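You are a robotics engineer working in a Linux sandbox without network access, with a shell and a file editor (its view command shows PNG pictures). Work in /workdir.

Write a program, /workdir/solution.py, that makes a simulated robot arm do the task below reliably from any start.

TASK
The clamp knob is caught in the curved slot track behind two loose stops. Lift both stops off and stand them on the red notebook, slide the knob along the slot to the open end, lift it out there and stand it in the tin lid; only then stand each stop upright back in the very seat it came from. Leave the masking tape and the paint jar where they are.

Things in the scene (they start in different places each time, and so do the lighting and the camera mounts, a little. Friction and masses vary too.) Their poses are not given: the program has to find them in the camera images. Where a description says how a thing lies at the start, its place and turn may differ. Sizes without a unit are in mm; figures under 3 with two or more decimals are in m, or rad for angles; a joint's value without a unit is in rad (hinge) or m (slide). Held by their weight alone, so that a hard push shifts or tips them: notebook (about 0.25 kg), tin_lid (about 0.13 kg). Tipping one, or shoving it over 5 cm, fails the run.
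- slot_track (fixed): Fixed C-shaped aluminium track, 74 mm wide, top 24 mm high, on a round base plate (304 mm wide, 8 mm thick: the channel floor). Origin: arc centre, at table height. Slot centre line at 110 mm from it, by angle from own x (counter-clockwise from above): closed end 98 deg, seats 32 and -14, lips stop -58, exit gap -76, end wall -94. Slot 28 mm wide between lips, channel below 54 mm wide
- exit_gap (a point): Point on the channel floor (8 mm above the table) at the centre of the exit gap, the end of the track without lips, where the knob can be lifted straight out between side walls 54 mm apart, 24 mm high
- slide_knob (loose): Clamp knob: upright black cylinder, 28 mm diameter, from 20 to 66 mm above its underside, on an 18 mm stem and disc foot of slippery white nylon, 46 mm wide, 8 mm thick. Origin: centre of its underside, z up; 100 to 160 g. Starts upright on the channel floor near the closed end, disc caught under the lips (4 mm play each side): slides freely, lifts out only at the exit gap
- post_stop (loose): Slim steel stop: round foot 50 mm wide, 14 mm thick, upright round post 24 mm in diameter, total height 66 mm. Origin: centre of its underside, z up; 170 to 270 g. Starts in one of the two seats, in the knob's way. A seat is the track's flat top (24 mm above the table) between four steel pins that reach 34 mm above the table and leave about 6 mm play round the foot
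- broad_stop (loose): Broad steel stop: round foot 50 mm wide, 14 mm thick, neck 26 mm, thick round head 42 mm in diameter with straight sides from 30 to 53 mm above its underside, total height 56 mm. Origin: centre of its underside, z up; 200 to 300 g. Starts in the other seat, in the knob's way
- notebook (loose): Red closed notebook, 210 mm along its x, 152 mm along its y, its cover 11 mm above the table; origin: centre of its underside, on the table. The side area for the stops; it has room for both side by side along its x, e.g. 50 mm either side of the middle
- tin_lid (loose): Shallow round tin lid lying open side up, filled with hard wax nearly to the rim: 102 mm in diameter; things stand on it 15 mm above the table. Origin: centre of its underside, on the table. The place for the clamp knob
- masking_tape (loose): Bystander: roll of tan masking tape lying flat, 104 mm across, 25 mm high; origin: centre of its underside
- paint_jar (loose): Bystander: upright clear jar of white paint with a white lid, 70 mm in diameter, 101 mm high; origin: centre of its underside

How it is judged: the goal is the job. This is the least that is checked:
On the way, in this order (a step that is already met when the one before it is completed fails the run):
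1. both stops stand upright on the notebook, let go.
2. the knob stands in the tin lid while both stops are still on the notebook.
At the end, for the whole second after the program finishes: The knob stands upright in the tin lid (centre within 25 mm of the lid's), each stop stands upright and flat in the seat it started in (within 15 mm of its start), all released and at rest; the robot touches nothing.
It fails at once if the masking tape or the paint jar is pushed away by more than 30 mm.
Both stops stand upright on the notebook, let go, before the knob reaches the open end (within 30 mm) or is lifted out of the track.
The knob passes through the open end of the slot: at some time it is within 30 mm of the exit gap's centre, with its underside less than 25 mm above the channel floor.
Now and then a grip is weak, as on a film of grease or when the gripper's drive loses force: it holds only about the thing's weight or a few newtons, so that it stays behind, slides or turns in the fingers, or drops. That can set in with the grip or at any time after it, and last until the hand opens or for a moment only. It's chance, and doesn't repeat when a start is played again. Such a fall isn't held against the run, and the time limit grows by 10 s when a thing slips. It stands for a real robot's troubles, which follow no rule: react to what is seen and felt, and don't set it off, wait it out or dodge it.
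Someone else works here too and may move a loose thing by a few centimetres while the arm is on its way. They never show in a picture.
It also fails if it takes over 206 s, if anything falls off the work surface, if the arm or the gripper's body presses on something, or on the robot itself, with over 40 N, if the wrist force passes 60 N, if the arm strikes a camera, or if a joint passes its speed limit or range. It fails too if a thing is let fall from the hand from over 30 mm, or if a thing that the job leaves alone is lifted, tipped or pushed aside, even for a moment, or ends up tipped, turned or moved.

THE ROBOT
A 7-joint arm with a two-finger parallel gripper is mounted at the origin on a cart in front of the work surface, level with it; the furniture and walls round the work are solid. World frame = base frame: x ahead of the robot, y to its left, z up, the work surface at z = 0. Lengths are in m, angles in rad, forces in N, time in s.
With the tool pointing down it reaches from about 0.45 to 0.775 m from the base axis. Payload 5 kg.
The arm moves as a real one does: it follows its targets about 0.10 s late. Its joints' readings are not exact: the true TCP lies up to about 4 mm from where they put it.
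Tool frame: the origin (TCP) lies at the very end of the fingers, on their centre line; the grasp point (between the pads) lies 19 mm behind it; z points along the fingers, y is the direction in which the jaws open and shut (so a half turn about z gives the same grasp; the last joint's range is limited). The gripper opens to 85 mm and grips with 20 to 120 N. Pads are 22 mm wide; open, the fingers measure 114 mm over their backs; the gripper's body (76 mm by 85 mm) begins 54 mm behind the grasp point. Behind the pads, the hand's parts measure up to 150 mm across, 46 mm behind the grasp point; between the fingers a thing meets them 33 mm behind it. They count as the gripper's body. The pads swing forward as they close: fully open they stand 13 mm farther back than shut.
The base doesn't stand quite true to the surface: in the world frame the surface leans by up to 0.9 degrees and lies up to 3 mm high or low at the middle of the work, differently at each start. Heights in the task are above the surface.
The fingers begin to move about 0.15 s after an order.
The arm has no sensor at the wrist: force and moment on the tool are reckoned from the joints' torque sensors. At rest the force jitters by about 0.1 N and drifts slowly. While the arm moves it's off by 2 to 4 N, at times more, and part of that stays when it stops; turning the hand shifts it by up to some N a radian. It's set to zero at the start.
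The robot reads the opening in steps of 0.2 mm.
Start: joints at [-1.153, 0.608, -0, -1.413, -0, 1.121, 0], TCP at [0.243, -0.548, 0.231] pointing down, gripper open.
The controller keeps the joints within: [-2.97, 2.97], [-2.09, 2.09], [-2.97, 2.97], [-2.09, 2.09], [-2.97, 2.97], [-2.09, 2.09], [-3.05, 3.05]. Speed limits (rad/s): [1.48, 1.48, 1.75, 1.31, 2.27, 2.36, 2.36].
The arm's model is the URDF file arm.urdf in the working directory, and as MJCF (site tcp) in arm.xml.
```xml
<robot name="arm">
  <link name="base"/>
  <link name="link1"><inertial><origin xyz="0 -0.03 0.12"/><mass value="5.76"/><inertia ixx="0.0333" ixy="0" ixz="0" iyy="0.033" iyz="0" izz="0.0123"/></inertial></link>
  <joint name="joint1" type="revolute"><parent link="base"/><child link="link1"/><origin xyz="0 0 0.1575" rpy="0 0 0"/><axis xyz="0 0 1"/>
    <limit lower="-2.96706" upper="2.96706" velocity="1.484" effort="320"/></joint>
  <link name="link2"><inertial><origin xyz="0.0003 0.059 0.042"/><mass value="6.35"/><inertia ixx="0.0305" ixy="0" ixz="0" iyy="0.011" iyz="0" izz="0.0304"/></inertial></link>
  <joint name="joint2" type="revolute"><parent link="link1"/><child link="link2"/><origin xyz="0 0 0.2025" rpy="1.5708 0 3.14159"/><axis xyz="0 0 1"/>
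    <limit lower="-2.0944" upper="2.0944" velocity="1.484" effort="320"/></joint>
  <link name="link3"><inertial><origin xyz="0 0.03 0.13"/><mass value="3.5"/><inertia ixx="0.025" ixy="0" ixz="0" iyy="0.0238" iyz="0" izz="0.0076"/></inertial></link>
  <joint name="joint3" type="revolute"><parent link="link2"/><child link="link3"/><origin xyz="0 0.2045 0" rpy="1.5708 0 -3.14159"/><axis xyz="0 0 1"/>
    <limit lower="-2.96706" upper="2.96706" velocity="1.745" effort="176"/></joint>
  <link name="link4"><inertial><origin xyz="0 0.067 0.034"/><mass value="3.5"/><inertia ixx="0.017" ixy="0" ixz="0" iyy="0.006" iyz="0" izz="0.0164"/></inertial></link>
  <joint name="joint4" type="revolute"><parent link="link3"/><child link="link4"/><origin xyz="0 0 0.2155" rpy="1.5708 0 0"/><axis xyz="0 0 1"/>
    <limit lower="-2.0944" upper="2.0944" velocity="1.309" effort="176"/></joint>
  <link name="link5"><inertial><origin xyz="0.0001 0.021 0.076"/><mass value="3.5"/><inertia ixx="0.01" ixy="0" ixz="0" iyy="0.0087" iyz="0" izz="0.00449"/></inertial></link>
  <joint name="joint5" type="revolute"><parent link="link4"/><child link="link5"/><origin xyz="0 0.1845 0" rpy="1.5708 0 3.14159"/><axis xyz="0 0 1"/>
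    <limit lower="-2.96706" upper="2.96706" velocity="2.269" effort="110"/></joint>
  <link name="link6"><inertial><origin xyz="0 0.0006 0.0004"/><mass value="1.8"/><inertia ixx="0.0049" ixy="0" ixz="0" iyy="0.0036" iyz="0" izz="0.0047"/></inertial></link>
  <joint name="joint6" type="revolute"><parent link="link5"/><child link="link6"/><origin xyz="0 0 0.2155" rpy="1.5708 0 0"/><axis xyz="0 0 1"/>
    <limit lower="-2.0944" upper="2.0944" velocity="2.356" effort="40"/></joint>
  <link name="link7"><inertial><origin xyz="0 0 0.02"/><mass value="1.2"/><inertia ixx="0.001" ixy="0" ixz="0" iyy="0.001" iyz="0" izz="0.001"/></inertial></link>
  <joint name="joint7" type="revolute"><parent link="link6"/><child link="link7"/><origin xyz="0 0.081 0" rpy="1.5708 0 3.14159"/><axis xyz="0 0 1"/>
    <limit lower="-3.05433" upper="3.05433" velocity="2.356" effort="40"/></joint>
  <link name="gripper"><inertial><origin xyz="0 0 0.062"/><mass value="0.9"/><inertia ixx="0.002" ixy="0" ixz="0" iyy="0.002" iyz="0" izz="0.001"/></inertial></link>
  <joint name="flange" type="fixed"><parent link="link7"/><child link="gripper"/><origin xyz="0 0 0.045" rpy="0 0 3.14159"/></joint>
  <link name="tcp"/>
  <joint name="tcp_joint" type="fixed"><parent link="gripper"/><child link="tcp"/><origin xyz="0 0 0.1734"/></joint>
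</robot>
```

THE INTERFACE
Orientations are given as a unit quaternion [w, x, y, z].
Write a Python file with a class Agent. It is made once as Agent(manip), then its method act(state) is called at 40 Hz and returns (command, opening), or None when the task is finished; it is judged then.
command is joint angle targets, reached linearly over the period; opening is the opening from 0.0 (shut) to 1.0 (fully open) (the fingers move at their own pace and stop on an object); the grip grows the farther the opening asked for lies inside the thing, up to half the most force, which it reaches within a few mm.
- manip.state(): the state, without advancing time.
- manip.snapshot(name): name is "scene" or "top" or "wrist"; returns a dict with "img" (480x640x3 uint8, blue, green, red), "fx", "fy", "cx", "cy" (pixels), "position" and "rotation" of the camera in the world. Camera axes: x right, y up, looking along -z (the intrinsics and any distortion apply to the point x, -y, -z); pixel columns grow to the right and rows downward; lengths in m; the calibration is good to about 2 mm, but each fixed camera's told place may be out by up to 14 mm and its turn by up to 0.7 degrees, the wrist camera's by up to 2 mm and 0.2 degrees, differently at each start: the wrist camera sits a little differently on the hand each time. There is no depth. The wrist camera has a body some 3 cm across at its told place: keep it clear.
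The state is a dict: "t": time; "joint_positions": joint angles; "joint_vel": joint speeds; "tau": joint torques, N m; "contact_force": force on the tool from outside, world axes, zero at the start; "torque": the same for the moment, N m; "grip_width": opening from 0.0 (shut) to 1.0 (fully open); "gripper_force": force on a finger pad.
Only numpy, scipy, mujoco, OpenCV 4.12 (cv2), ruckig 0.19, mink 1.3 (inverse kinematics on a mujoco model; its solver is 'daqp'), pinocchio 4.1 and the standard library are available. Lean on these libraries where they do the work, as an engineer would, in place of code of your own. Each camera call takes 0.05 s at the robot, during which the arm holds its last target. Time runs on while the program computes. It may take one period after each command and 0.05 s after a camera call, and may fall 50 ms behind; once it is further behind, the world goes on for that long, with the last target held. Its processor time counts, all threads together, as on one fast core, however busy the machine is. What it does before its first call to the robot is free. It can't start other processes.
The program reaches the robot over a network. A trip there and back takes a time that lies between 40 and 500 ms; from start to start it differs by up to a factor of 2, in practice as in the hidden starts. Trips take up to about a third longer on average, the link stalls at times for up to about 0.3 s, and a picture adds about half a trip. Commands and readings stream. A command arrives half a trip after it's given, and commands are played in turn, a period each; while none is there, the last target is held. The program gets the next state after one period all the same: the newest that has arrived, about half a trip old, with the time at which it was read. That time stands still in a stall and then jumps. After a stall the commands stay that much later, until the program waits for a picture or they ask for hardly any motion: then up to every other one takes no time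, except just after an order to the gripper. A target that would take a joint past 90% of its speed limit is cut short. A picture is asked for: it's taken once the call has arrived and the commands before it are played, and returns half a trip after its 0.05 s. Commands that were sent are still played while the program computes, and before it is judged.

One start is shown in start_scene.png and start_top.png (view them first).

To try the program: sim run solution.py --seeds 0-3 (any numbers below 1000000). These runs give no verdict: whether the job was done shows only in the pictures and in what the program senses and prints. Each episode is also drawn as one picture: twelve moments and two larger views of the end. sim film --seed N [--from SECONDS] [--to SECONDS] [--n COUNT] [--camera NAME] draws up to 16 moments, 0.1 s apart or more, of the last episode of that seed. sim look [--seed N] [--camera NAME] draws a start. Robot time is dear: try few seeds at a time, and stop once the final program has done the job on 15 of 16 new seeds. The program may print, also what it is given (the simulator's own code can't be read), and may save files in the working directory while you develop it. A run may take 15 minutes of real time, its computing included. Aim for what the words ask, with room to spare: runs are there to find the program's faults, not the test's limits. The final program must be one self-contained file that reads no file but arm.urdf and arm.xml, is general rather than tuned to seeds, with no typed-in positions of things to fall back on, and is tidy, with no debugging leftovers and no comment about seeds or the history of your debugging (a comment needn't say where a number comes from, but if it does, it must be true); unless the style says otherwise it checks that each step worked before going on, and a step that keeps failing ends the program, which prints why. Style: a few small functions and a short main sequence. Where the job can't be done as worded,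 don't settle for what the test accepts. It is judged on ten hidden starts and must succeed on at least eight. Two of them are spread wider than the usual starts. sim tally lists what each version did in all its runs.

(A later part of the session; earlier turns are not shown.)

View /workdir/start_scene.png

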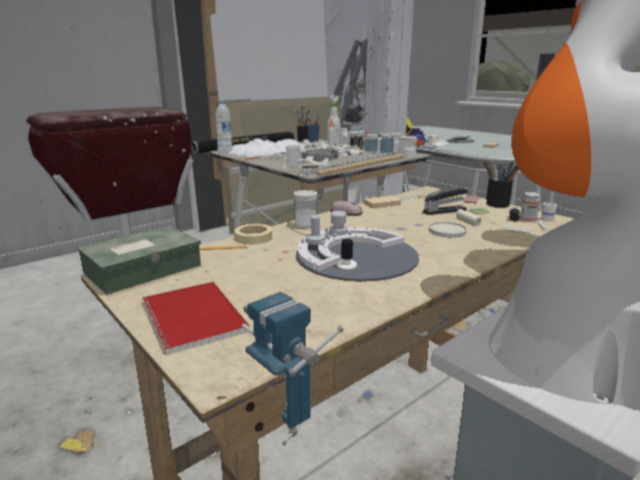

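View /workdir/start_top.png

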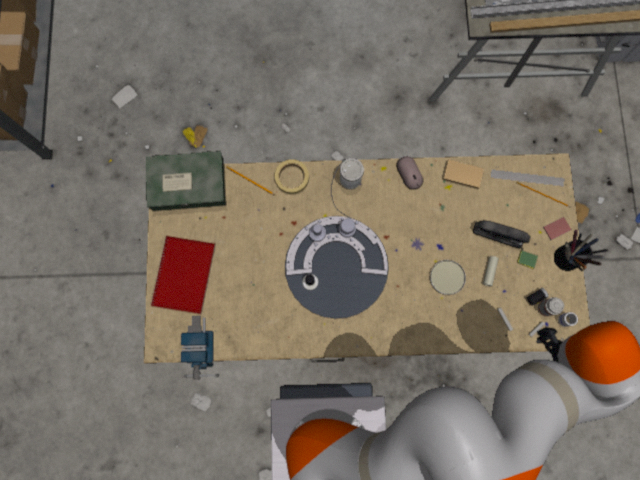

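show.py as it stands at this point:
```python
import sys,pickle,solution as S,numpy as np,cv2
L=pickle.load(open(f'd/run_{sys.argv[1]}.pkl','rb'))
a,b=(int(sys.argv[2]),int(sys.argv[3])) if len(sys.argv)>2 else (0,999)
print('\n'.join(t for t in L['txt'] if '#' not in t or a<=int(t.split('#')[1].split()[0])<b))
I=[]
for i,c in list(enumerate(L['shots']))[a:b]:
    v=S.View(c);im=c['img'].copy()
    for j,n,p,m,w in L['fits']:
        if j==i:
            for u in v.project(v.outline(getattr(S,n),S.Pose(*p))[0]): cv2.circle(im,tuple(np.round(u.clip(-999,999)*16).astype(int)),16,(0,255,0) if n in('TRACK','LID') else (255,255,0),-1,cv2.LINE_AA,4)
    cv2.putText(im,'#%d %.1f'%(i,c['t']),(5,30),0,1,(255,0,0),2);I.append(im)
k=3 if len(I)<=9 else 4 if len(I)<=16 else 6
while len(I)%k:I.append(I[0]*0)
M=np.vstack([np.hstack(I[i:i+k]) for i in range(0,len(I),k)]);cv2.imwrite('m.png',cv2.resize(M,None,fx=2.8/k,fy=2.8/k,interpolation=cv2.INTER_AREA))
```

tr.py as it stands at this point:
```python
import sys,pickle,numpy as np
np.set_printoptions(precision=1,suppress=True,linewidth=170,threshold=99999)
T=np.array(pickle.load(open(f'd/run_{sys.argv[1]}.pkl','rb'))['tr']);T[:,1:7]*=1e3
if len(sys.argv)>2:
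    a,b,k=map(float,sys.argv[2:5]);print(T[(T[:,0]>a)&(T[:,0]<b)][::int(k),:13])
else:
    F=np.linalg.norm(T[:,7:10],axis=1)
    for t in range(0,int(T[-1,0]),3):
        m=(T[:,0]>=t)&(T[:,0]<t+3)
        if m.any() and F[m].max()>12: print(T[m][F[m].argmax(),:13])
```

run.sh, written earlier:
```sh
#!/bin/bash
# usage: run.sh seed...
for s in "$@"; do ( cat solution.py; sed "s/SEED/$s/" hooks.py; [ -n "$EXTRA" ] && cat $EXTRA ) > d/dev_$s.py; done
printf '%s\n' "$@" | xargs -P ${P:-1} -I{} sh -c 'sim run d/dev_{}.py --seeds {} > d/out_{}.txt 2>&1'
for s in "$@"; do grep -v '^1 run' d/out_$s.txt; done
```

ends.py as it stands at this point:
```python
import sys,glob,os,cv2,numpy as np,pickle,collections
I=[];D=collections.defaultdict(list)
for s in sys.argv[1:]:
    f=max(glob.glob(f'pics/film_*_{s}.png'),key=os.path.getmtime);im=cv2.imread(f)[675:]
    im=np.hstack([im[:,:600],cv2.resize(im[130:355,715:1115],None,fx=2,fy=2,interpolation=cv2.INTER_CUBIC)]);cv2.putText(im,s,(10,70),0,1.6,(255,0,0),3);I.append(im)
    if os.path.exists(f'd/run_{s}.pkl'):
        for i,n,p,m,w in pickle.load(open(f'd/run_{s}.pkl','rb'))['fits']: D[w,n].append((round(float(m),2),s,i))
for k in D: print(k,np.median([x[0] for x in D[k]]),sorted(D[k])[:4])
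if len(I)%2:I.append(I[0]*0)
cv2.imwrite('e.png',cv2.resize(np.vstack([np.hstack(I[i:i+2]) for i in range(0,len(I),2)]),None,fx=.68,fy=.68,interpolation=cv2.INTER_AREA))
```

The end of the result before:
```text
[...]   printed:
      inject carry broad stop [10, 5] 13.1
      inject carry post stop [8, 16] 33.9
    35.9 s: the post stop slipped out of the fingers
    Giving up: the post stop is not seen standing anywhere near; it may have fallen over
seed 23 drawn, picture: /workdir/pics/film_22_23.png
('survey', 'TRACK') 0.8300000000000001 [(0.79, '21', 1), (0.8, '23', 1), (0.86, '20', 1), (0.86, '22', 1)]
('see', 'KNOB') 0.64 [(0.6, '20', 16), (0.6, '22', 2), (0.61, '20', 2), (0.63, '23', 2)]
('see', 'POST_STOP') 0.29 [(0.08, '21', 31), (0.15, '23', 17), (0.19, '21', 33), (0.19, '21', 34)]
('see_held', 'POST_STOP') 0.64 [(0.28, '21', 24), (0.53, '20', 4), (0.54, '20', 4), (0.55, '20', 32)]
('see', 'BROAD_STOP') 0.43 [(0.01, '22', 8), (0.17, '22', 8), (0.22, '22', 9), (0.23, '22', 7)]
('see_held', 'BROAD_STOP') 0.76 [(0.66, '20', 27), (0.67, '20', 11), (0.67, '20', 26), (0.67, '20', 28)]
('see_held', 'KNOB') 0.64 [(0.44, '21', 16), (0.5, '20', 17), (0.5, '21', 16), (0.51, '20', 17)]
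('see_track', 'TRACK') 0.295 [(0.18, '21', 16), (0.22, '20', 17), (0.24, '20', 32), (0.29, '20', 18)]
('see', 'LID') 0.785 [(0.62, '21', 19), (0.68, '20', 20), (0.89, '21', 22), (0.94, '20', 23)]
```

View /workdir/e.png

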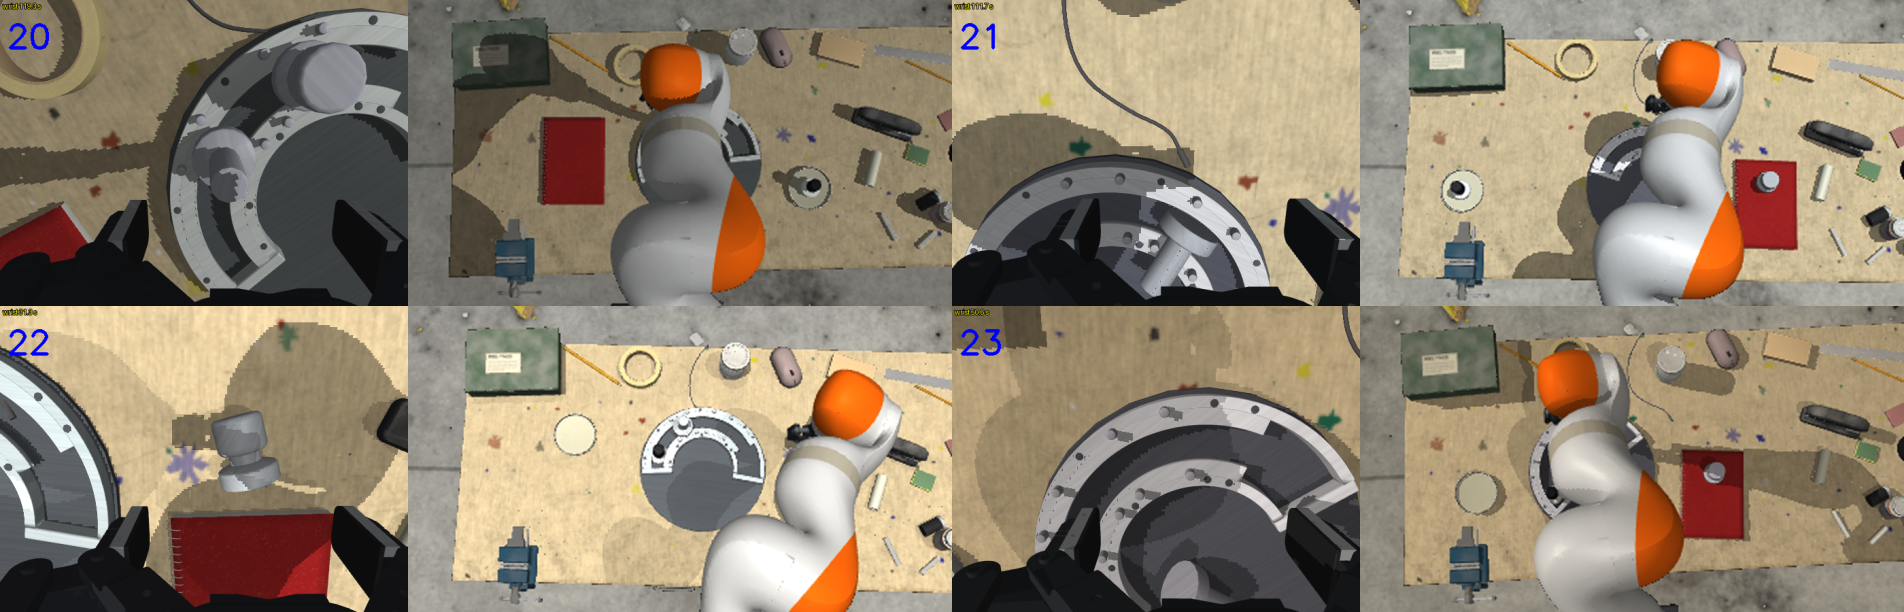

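```bash
cd /workdir; python3 show.py 21 23 33 | grep '#' | head -24; python3 tr.py 22 14.3 16.4 5; python3 tr.py 23 34 36 5; python3 - <<'E'
import pickle,cv2,numpy as np
I=[]
for s,ii in((21,(24,28,29,30)),(22,(5,6,7,8)),(23,(12,13,14,15))):
    S=pickle.load(open(f'd/run_{s}.pkl','rb'))['shots'];I.append(np.hstack([cv2.putText(S[i]['img'].copy(),'%d #%d %.1f'%(s,i,S[i]['t']),(5,30),0,1,(255,0,0),2) for i in ii]))
cv2.imwrite('m.png',cv2.resize(np.vstack(I),None,fx=.7,fy=.7))
E
```

View /workdir/m.png

```text
82.1 #23 see POST_STOP [ 393.4 -348.6   18.8] tilt 0.0 m 0.83 hand [  0.    0.1 106.2]
86.8 #24 see_held POST_STOP [ 392.9 -349.7   69.1] tilt 0.0 m 0.28 hand [-0.5  1.1 24. ]
86.8 #24 see_held POST_STOP [ 394.6 -349.5   27.2] tilt 1.3 m 0.73 hand [ 1.2  0.9 65.9]
89.4 #26 see POST_STOP [ 393.3 -349.7   18.8] tilt 0.0 m 0.84 hand [ -1.2   0.3 106.2]
94.1 #27 see_held POST_STOP [ 393.2 -350.7   68.8] tilt 0.0 m 0.67 hand [-0.1  1.  24.2]
94.1 #27 see_held POST_STOP [ 393.  -350.9   69.3] tilt 0.6 m 0.68 hand [-0.3  1.1 23.7]
100.3 #30 see POST_STOP [ 538.3 -138.1   28.2] tilt 0.0 m 0.29 hand [-11.1  12.5  96.8]
100.3 #30 see POST_STOP [ 539.9 -133.7   14.3] tilt 8.8 m 0.30 hand [ -9.5   8.1 110.8]
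102.2 #31 see POST_STOP [ 536.1 -117.2   12.2] tilt 0.0 m 0.08 hand [ 76.7  -8.5 112.8]
102.2 #31 see POST_STOP [ 543.5 -132.7   24. ] tilt 14.8 m 0.25 hand [ 84.1   6.9 101. ]
104.5 #32 see POST_STOP [ 525.  -138.2   28.2] tilt 0.0 m 0.24 hand [-24.2 112.4  96.8]
104.5 #32 see POST_STOP [ 535.4 -139.5   29.6] tilt 24.9 m 0.33 hand [-13.8 113.7  95.4]
[[  14.3  621.3 -143.4   84.   644.9 -108.8   83.9    0.5    0.4   -2.1   40.    60.6   31.2]
 [  14.4  608.6 -161.9   84.   638.9 -117.7   83.9    2.2    1.    -2.5   40.    60.6   31.2]
 [  14.6  595.8 -180.4   84.   628.2 -133.2   83.9    2.2    0.7   -2.4   40.    60.6   31.2]
 [  14.7  583.1 -199.    84.   615.7 -151.5   83.9    1.1    0.7   -1.7   40.    60.6   31.2]
 [  14.8  570.3 -217.5   84.   603.  -170.1   83.9    0.9   -0.4   -1.    40.    60.6   31.2]
 [  14.9  557.6 -236.1   84.   590.3 -188.6   83.9    0.3   -0.8   -2.    40.    60.6   31.2]
 [  15.1  544.8 -254.6   84.   577.5 -207.1   83.9    0.8    0.3   -2.    40.    60.6   31.2]
 [  15.2  532.1 -273.1   84.   564.8 -225.7   83.9    2.1   -0.9   -1.5   40.    60.6   31.2]
 [  15.3  519.3 -291.7   84.   552.  -244.2   83.9    1.4   -0.4   -2.5   40.    60.6   31.2]
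 [  15.4  506.6 -310.2   84.   539.3 -262.7   84.     2.2   -0.1    0.2   41.7    0.    31.2]
 [  15.6  494.4 -327.9   84.   526.6 -281.3   84.     0.7    0.5    0.6   41.7    0.    31.2]
 [  15.7  485.9 -340.2   84.   513.9 -299.8   84.     2.4   -1.3    0.4   41.7    0.    31.2]
 [  15.8  482.7 -345.    84.   501.2 -318.2   84.     2.2   -0.3    0.1   32.4    0.    31.2]
 [  15.9  482.4 -345.3   84.   490.4 -333.7   84.     0.9   -1.4   -0.2   31.1    0.    31.2]
 [  16.1  482.4 -345.3   84.   484.3 -342.6   84.     2.5   -0.1   -0.3   31.1    0.    31.2]
 [  16.2  482.4 -345.3   84.   482.6 -345.1   84.     2.4   -0.1   -0.6   31.1    0.    31.2]]
[[ 34.2 547.5 169.6  92.5 547.5 169.7  92.4  -3.9   4.6  -4.3  22.7  58.7  12.5]
 [ 34.3 546.2 166.4  92.5 547.5 169.7  92.4  -3.9   4.6  -4.2  22.7  58.7  12.5]
 [ 34.5 541.6 155.1  92.5 547.5 169.6  92.4  -3.6   4.8  -4.2  22.7  58.7  12.5]
 [ 34.6 533.8 136.4  92.5 546.4 167.2  92.4  -4.5   6.3  -2.8  22.7  58.7  12.5]
 [ 34.7 525.3 115.6  92.5 542.5 157.8  92.4  -3.7   7.3  -3.1  23.5  12.1  12.5]
 [ 34.8 516.7  94.8  92.5 535.7 140.7  92.5  -4.1   4.9   0.   24.    0.6  12.5]
 [ 35.  508.1  74.   92.5 527.3 120.3  92.5  -2.8   4.5  -0.9  24.    0.1  12.5]
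 [ 35.1 499.6  53.2  92.5 518.8  99.5  92.5  -4.8   6.2  -0.5  24.    0.   12.5]
 [ 35.2 491.1  32.6  92.5 510.2  78.7  92.5  -4.7   5.7  -0.2  12.7   0.   12.5]
 [ 35.3 484.4  16.4  92.5 501.7  57.9  92.5  -4.4   5.8   0.1  12.5   0.   12.5]
 [ 35.5 481.2   8.6  92.5 493.2  37.3  92.5  -5.2   6.3  -2.5  12.5   0.   12.5]
 [ 35.6 480.7   7.4  92.5 486.1  20.1  92.5  -4.6   5.8  -0.3  12.5   0.   12.5]
 [ 35.7 480.7   7.4  92.5 482.   10.4  92.5  -5.4   3.6  -0.6  12.5   0.   12.5]
 [ 35.8 480.7   7.4  92.5 480.9   7.7  92.5  -5.    4.4  -0.5  12.5   0.   12.5]]
```

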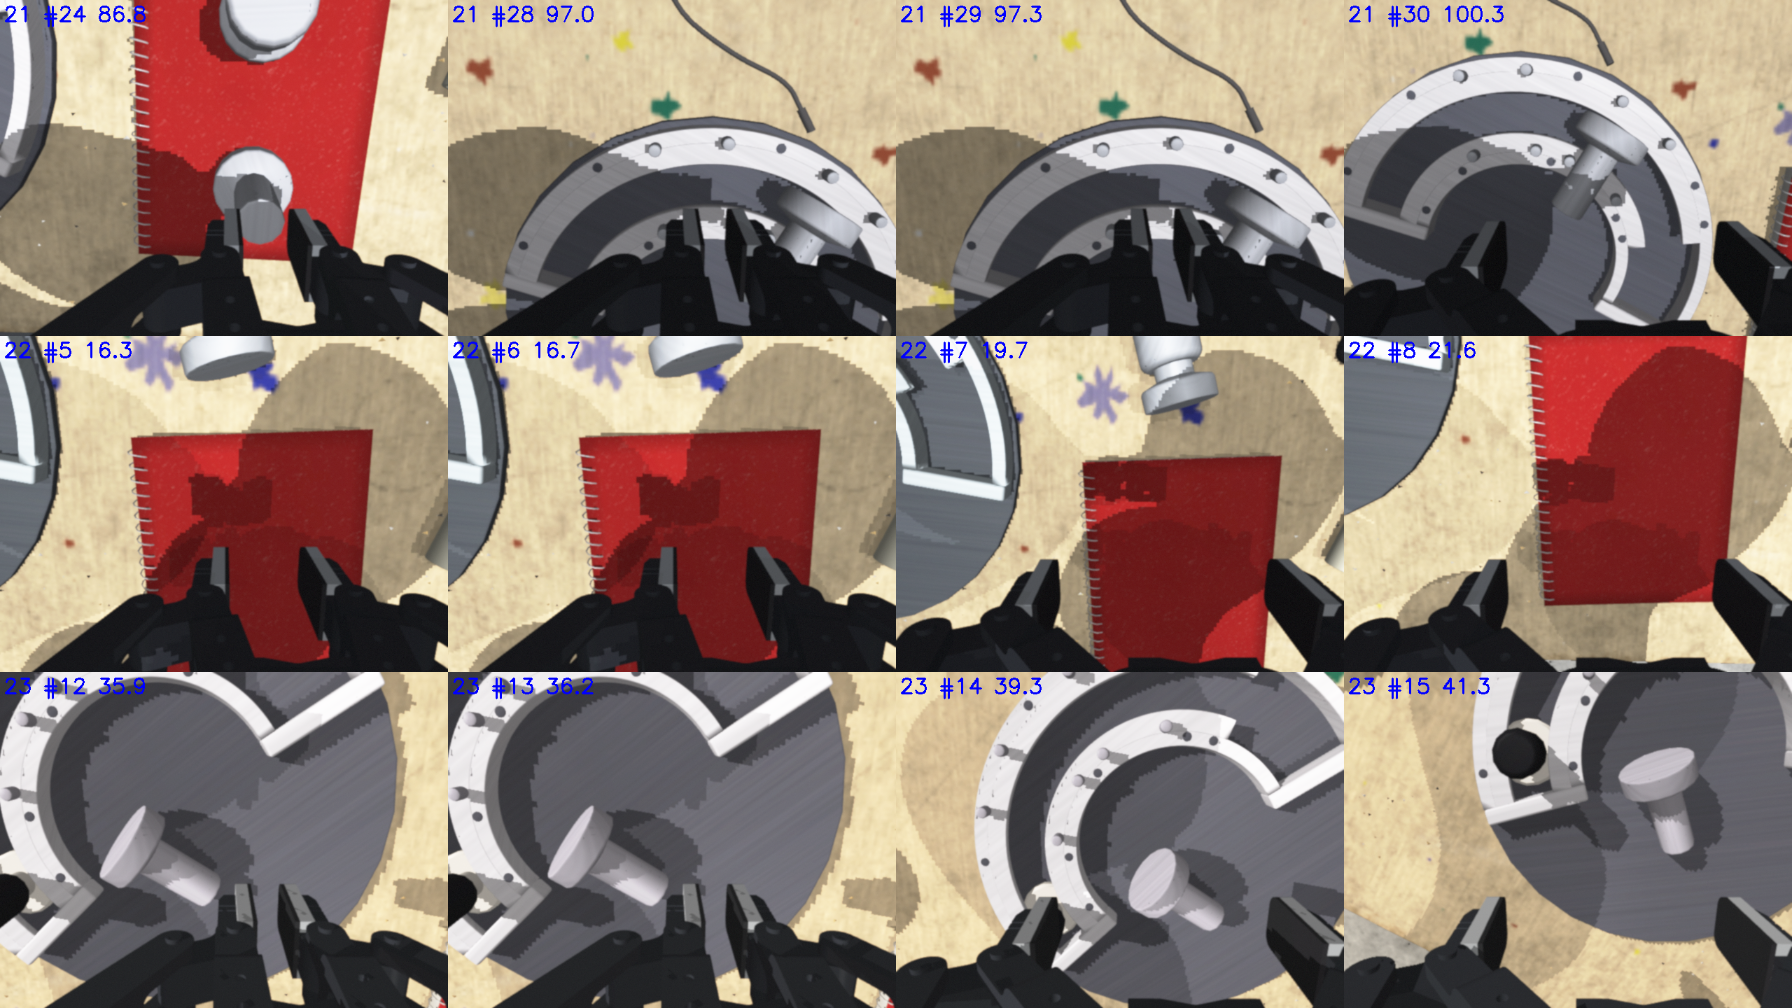

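```bash
cd /workdir; cat > fin.sh <<'E'
#!/bin/bash
printf '%s\n' "$@" | xargs -P 4 -I{} sh -c 'sim run solution.py --seeds {} > d/out_{}.txt 2>&1'
for s in "$@"; do grep -v -e '^1 run' -e drawn -e printed: d/out_$s.txt | sed 's/(forces.*limit)//'; done
E
chmod +x fin.sh; ./fin.sh $(seq 200 207); python3 ends.py $(seq 200 207)
```

View /workdir/e.png

```text
seed 200: ran (118.53 s, 4.29 s of it while the program computed)
  peaks : {'wrist_N': 26.63, 'joint_speed': 0.47}
    Done: the knob stands in the lid and both stops are back in their seats.
seed 201: ran (118.92 s, 4.53 s of it while the program computed)
  peaks : {'wrist_N': 30.55, 'joint_speed': 0.49}
    Done: the knob stands in the lid and both stops are back in their seats.
seed 202: ran (112.02 s, 4.4 s of it while the program computed)
  peaks : {'wrist_N': 18.37, 'joint_speed': 0.4}
    Done: the knob stands in the lid and both stops are back in their seats.
seed 203: ran (145.08 s, 8.45 s of it while the program computed)
  peaks : {'wrist_N': 26.69, 'joint_speed': 0.63}; upsets: ['notebook was moved 23 mm at 15.3 s']
    46.0 s: the post stop does not line up with its place
    55.9 s: the post stop is not in its place yet
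    Done: the knob stands in the lid and both stops are back in their seats.
seed 204: ran (114.7 s, 4.48 s of it while the program computed)
  peaks : {'wrist_N': 28.09, 'joint_speed': 0.55}
    Done: the knob stands in the lid and both stops are back in their seats.
seed 205: ran (113.97 s, 4.73 s of it while the program computed)
  peaks : {'wrist_N': 32.44, 'joint_speed': 0.65}; upsets: ['notebook was moved 21 mm at 2.7 s']
    Done: the knob stands in the lid and both stops are back in their seats.
seed 206: ran (138.4 s, 4.87 s of it while the program computed)
  peaks : {'wrist_N': 16.69, 'joint_speed': 0.49}; upsets: ['notebook was moved 22 mm at 13.5 s']
    The knob is not caught in the slot as described. Feeding it in to the closed end first.
    Done: the knob stands in the lid and both stops are back in their seats.
seed 207: ran (122.92 s, 4.36 s of it while the program computed)
  peaks : {'wrist_N': 18.65, 'joint_speed': 0.46}; upsets: ['notebook was moved 16 mm at 15.8 s']
    Done: the knob stands in the lid and both stops are back in their seats.
```

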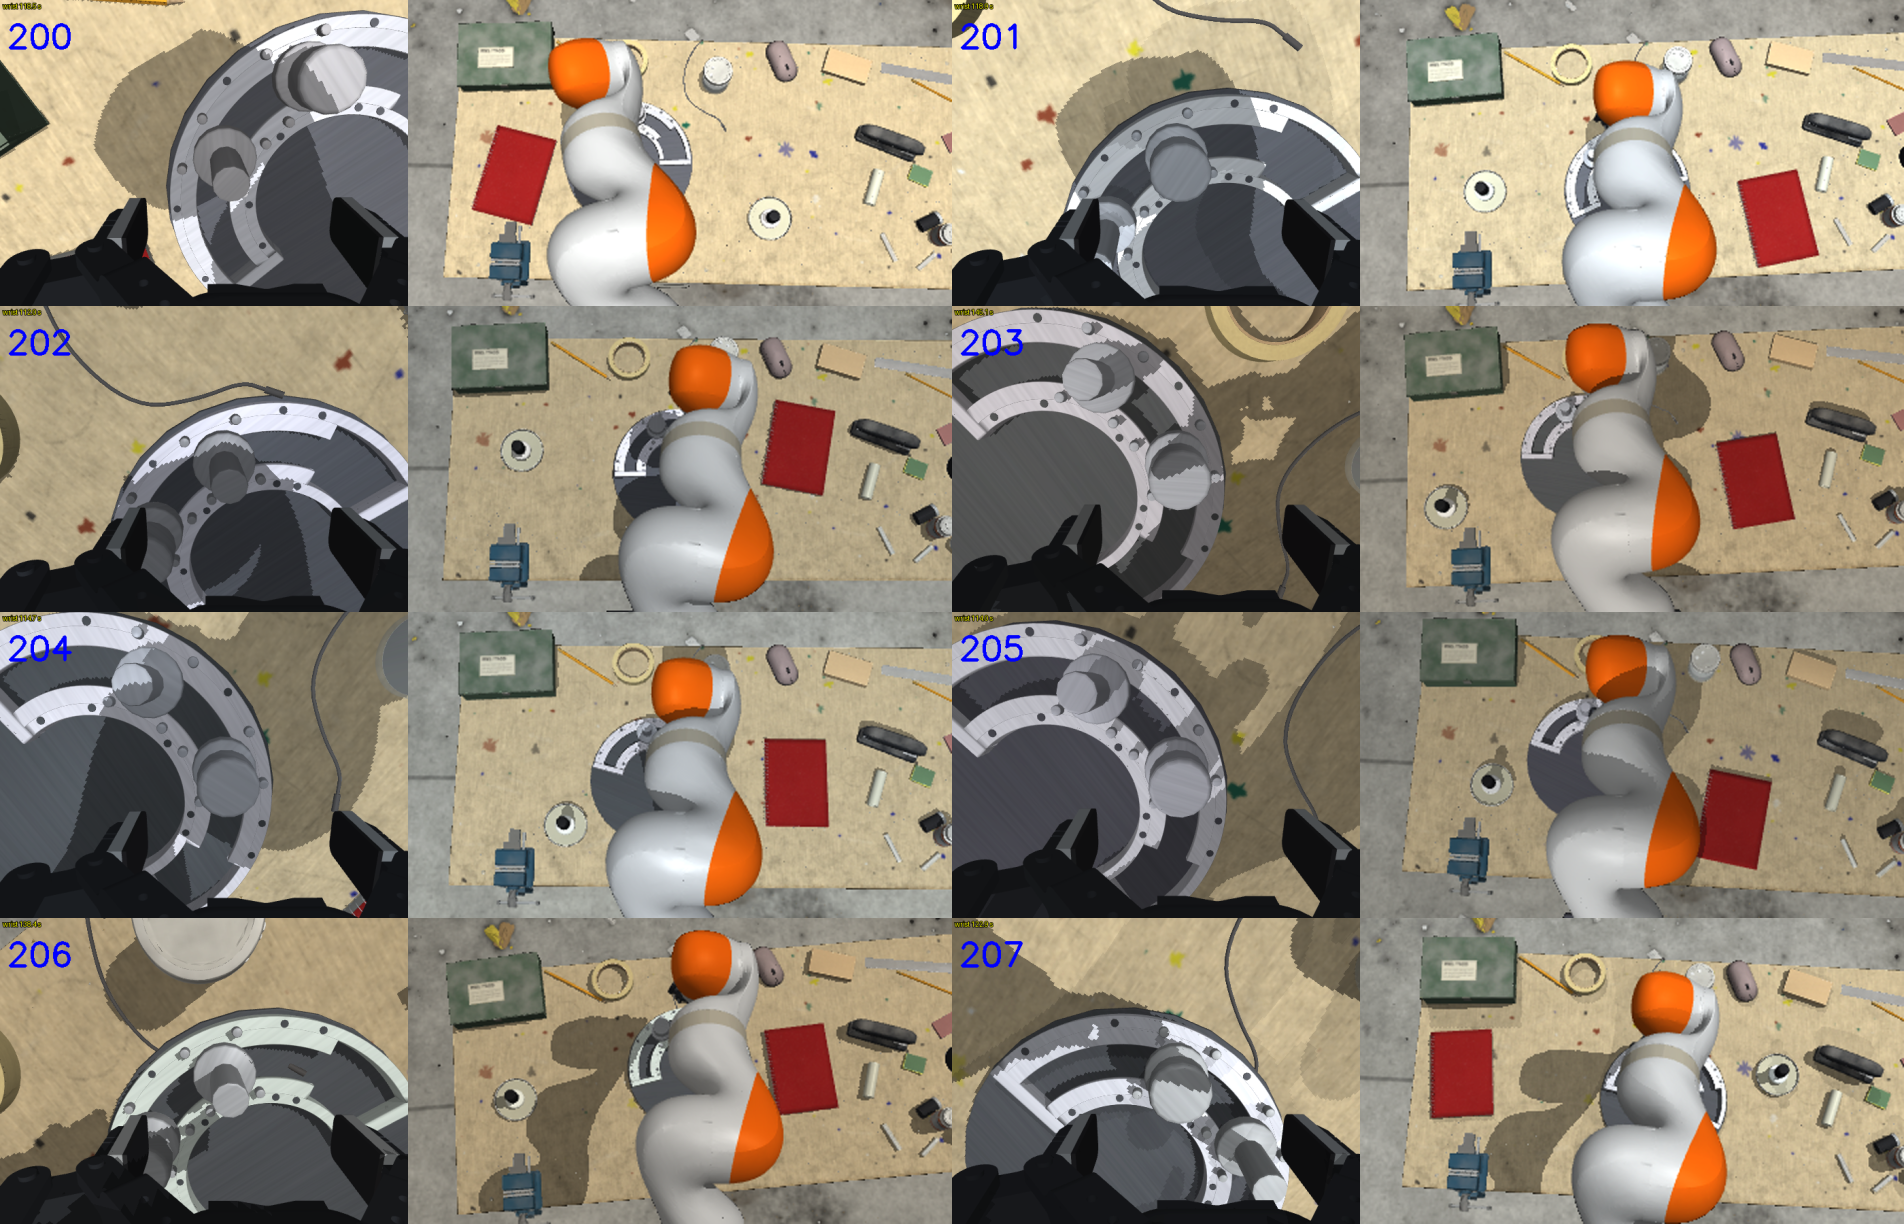

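```bash
cd /workdir; sim film --seed 203 --from 32 --to 62 --n 16 --camera wrist | sed 's/.*picture: //' | xargs -I{} cp {} e.png; cat > x_half.py <<'E'
_fn=follow_notebook
def follow_notebook(v,g):
    r=_fn(v,g);_say('#%d'%v.i,'NB',r.p*1e3,round(np.degrees(np.arctan2(r.R[1,0],r.R[0,0]))));return r
def job(arm):
    scene = yield from survey(arm)
    stops = sorted(scene.stops, key=lambda stop: apart(stop.pose.p, scene.notebook.p))
    for stop, along in zip(stops, (0.05, -0.05)):
        yield from bring(arm, scene, stop, Notebook(scene, stop, along))
E
EXTRA=x_half.py ./run.sh 203; python3 show.py 203 4 20
```

View /workdir/e.png

```text
seed 203: ran (96.43 s, 9.54 s of it while the program computed)
  peaks (forces smoothed over 0.04 s; joint_speed as a share of its limit): {'wrist_N': 29.57, 'joint_speed': 0.63}; upsets: ['notebook was moved 23 mm at 15.1 s']
  printed:
    45.1 s: the post stop does not line up with its place
    55.0 s: the post stop is not in its place yet
    68.9 s: the post stop does not line up with its place
    78.8 s: the post stop is not in its place yet
seed 203 drawn, picture: /workdir/pics/film_31_203.png
13.0 #4 see_held BROAD_STOP [654.9  43.7  64.7] tilt 0.0 m 0.70 hand [ 0.2  1.5 19.8]
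13.0 #4 see_held BROAD_STOP [655.4  43.6  65.5] tilt 0.9 m 0.75 hand [ 0.5  2.  19. ]
16.1 #5 see_held BROAD_STOP [ 541.7 -327.3   64.9] tilt 0.0 m 0.78 hand [ 0.4  1.6 19.7]
16.1 #5 see_held BROAD_STOP [ 542.  -327.5   65.6] tilt 0.6 m 0.79 hand [ 0.7  1.8 19. ]
16.1 #5 NB [ 471.9 -312.5   -1.3] 8
17.8 #6 see_held BROAD_STOP [ 521.5 -305.8   65. ] tilt 0.0 m 0.78 hand [ 0.3  1.4 19.7]
17.8 #6 see_held BROAD_STOP [ 521.7 -306.2   65.6] tilt 0.7 m 0.80 hand [ 0.5  1.8 19.1]
17.8 #6 NB [ 476.9 -317.5   -1.3] 8
19.1 #7 see_held BROAD_STOP [ 526.5 -310.8   65. ] tilt 0.0 m 0.79 hand [ 0.5  1.5 19.6]
19.1 #7 see_held BROAD_STOP [ 526.7 -311.1   65.6] tilt 0.7 m 0.80 hand [ 0.7  1.9 19. ]
23.7 feel (np.float64(-0.030086426150641773),) True moved -11.6
23.7 #8 see_held BROAD_STOP [ 526.5 -310.9   13.2] tilt 0.0 m 0.80 hand [ 0.5  1.5 19.6]
23.7 #8 see_held BROAD_STOP [ 526.8 -311.1   13.7] tilt 0.7 m 0.80 hand [ 0.8  1.8 19.1]
26.3 #9 see BROAD_STOP [ 526.6 -311.1   13.3] tilt 0.0 m 0.89 hand [  0.1   0.4 111.7]
26.3 #9 NB [ 471.9 -312.5    2.2] 8
29.5 #10 see POST_STOP [656.8 131.   24. ] tilt 0.0 m 0.79 hand [ -1.3  -2.5 101. ]
34.0 #11 see_held POST_STOP [657.  129.6  64.4] tilt 0.0 m 0.59 hand [ 0.4  1.3 23.2]
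34.0 #11 see_held POST_STOP [657.5 129.2  63.9] tilt 0.9 m 0.58 hand [ 0.9  1.7 23.6]
37.8 #12 see_held POST_STOP [ 422.9 -320.3   64.8] tilt 0.0 m 0.60 hand [ 0.6  1.4 22.9]
37.8 #12 see_held POST_STOP [ 423.2 -320.4   64.8] tilt 0.5 m 0.60 hand [ 0.9  1.4 22.8]
37.8 #12 NB [ 451.9 -317.5    2.2] 8
39.2 #13 see_held POST_STOP [ 402.4 -324.    64.9] tilt 0.0 m 0.62 hand [ 0.5  1.2 22.8]
39.2 #13 see_held POST_STOP [ 402.6 -324.3   64.5] tilt 0.6 m 0.61 hand [ 0.7  1.5 23.1]
39.2 #13 NB [ 476.9 -312.5    2.2] 8
40.7 #14 see_held POST_STOP [ 427.4 -319.1   64.9] tilt 0.0 m 0.60 hand [ 0.8  1.3 22.8]
40.7 #14 see_held POST_STOP [ 427.5 -319.4   64.4] tilt 0.6 m 0.60 hand [ 0.9  1.5 23.3]
40.7 #14 NB [ 451.9 -317.5    2.2] 8
42.2 #15 see_held POST_STOP [ 402.4 -324.1   64.9] tilt 0.0 m 0.62 hand [ 0.5  1.3 22.7]
42.2 #15 see_held POST_STOP [ 402.6 -324.4   64.5] tilt 0.6 m 0.61 hand [ 0.7  1.6 23.2]
42.2 #15 NB [ 476.9 -312.5    2.2] 8
43.7 #16 see_held POST_STOP [ 427.3 -319.    64.9] tilt 0.0 m 0.60 hand [ 0.8  1.2 22.7]
43.7 #16 see_held POST_STOP [ 427.4 -319.4   64.3] tilt 0.6 m 0.60 hand [ 0.9  1.6 23.3]
43.7 #16 NB [ 446.9 -317.5    2.2] 8
45.3 #17 see_held POST_STOP [ 397.4 -324.1   65. ] tilt 0.0 m 0.62 hand [ 0.5  1.2 22.7]
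45.3 #17 see_held POST_STOP [ 397.5 -324.3   64.6] tilt 0.6 m 0.61 hand [ 0.7  1.5 23.1]
52.4 feel (np.float64(-0.04690269216562852),) True moved -22.5
52.4 #18 see_held POST_STOP [ 397.4 -324.    14.2] tilt 0.0 m 0.63 hand [ 0.7  1.1 22.7]
52.4 #18 see_held POST_STOP [ 397.6 -324.2   13.9] tilt 0.5 m 0.62 hand [ 0.9  1.4 23. ]
55.0 #19 see POST_STOP [ 396.9 -324.1   13.3] tilt 0.0 m 0.84 hand [ -0.4   0.2 111.7]
55.0 #19 NB [ 476.9 -312.5    2.2] 8
76.2 feel (np.float64(-0.046867638817791435),) True moved -22.8
91.7 feel (np.float64(-0.030645395193841567),) True moved -14.6
```

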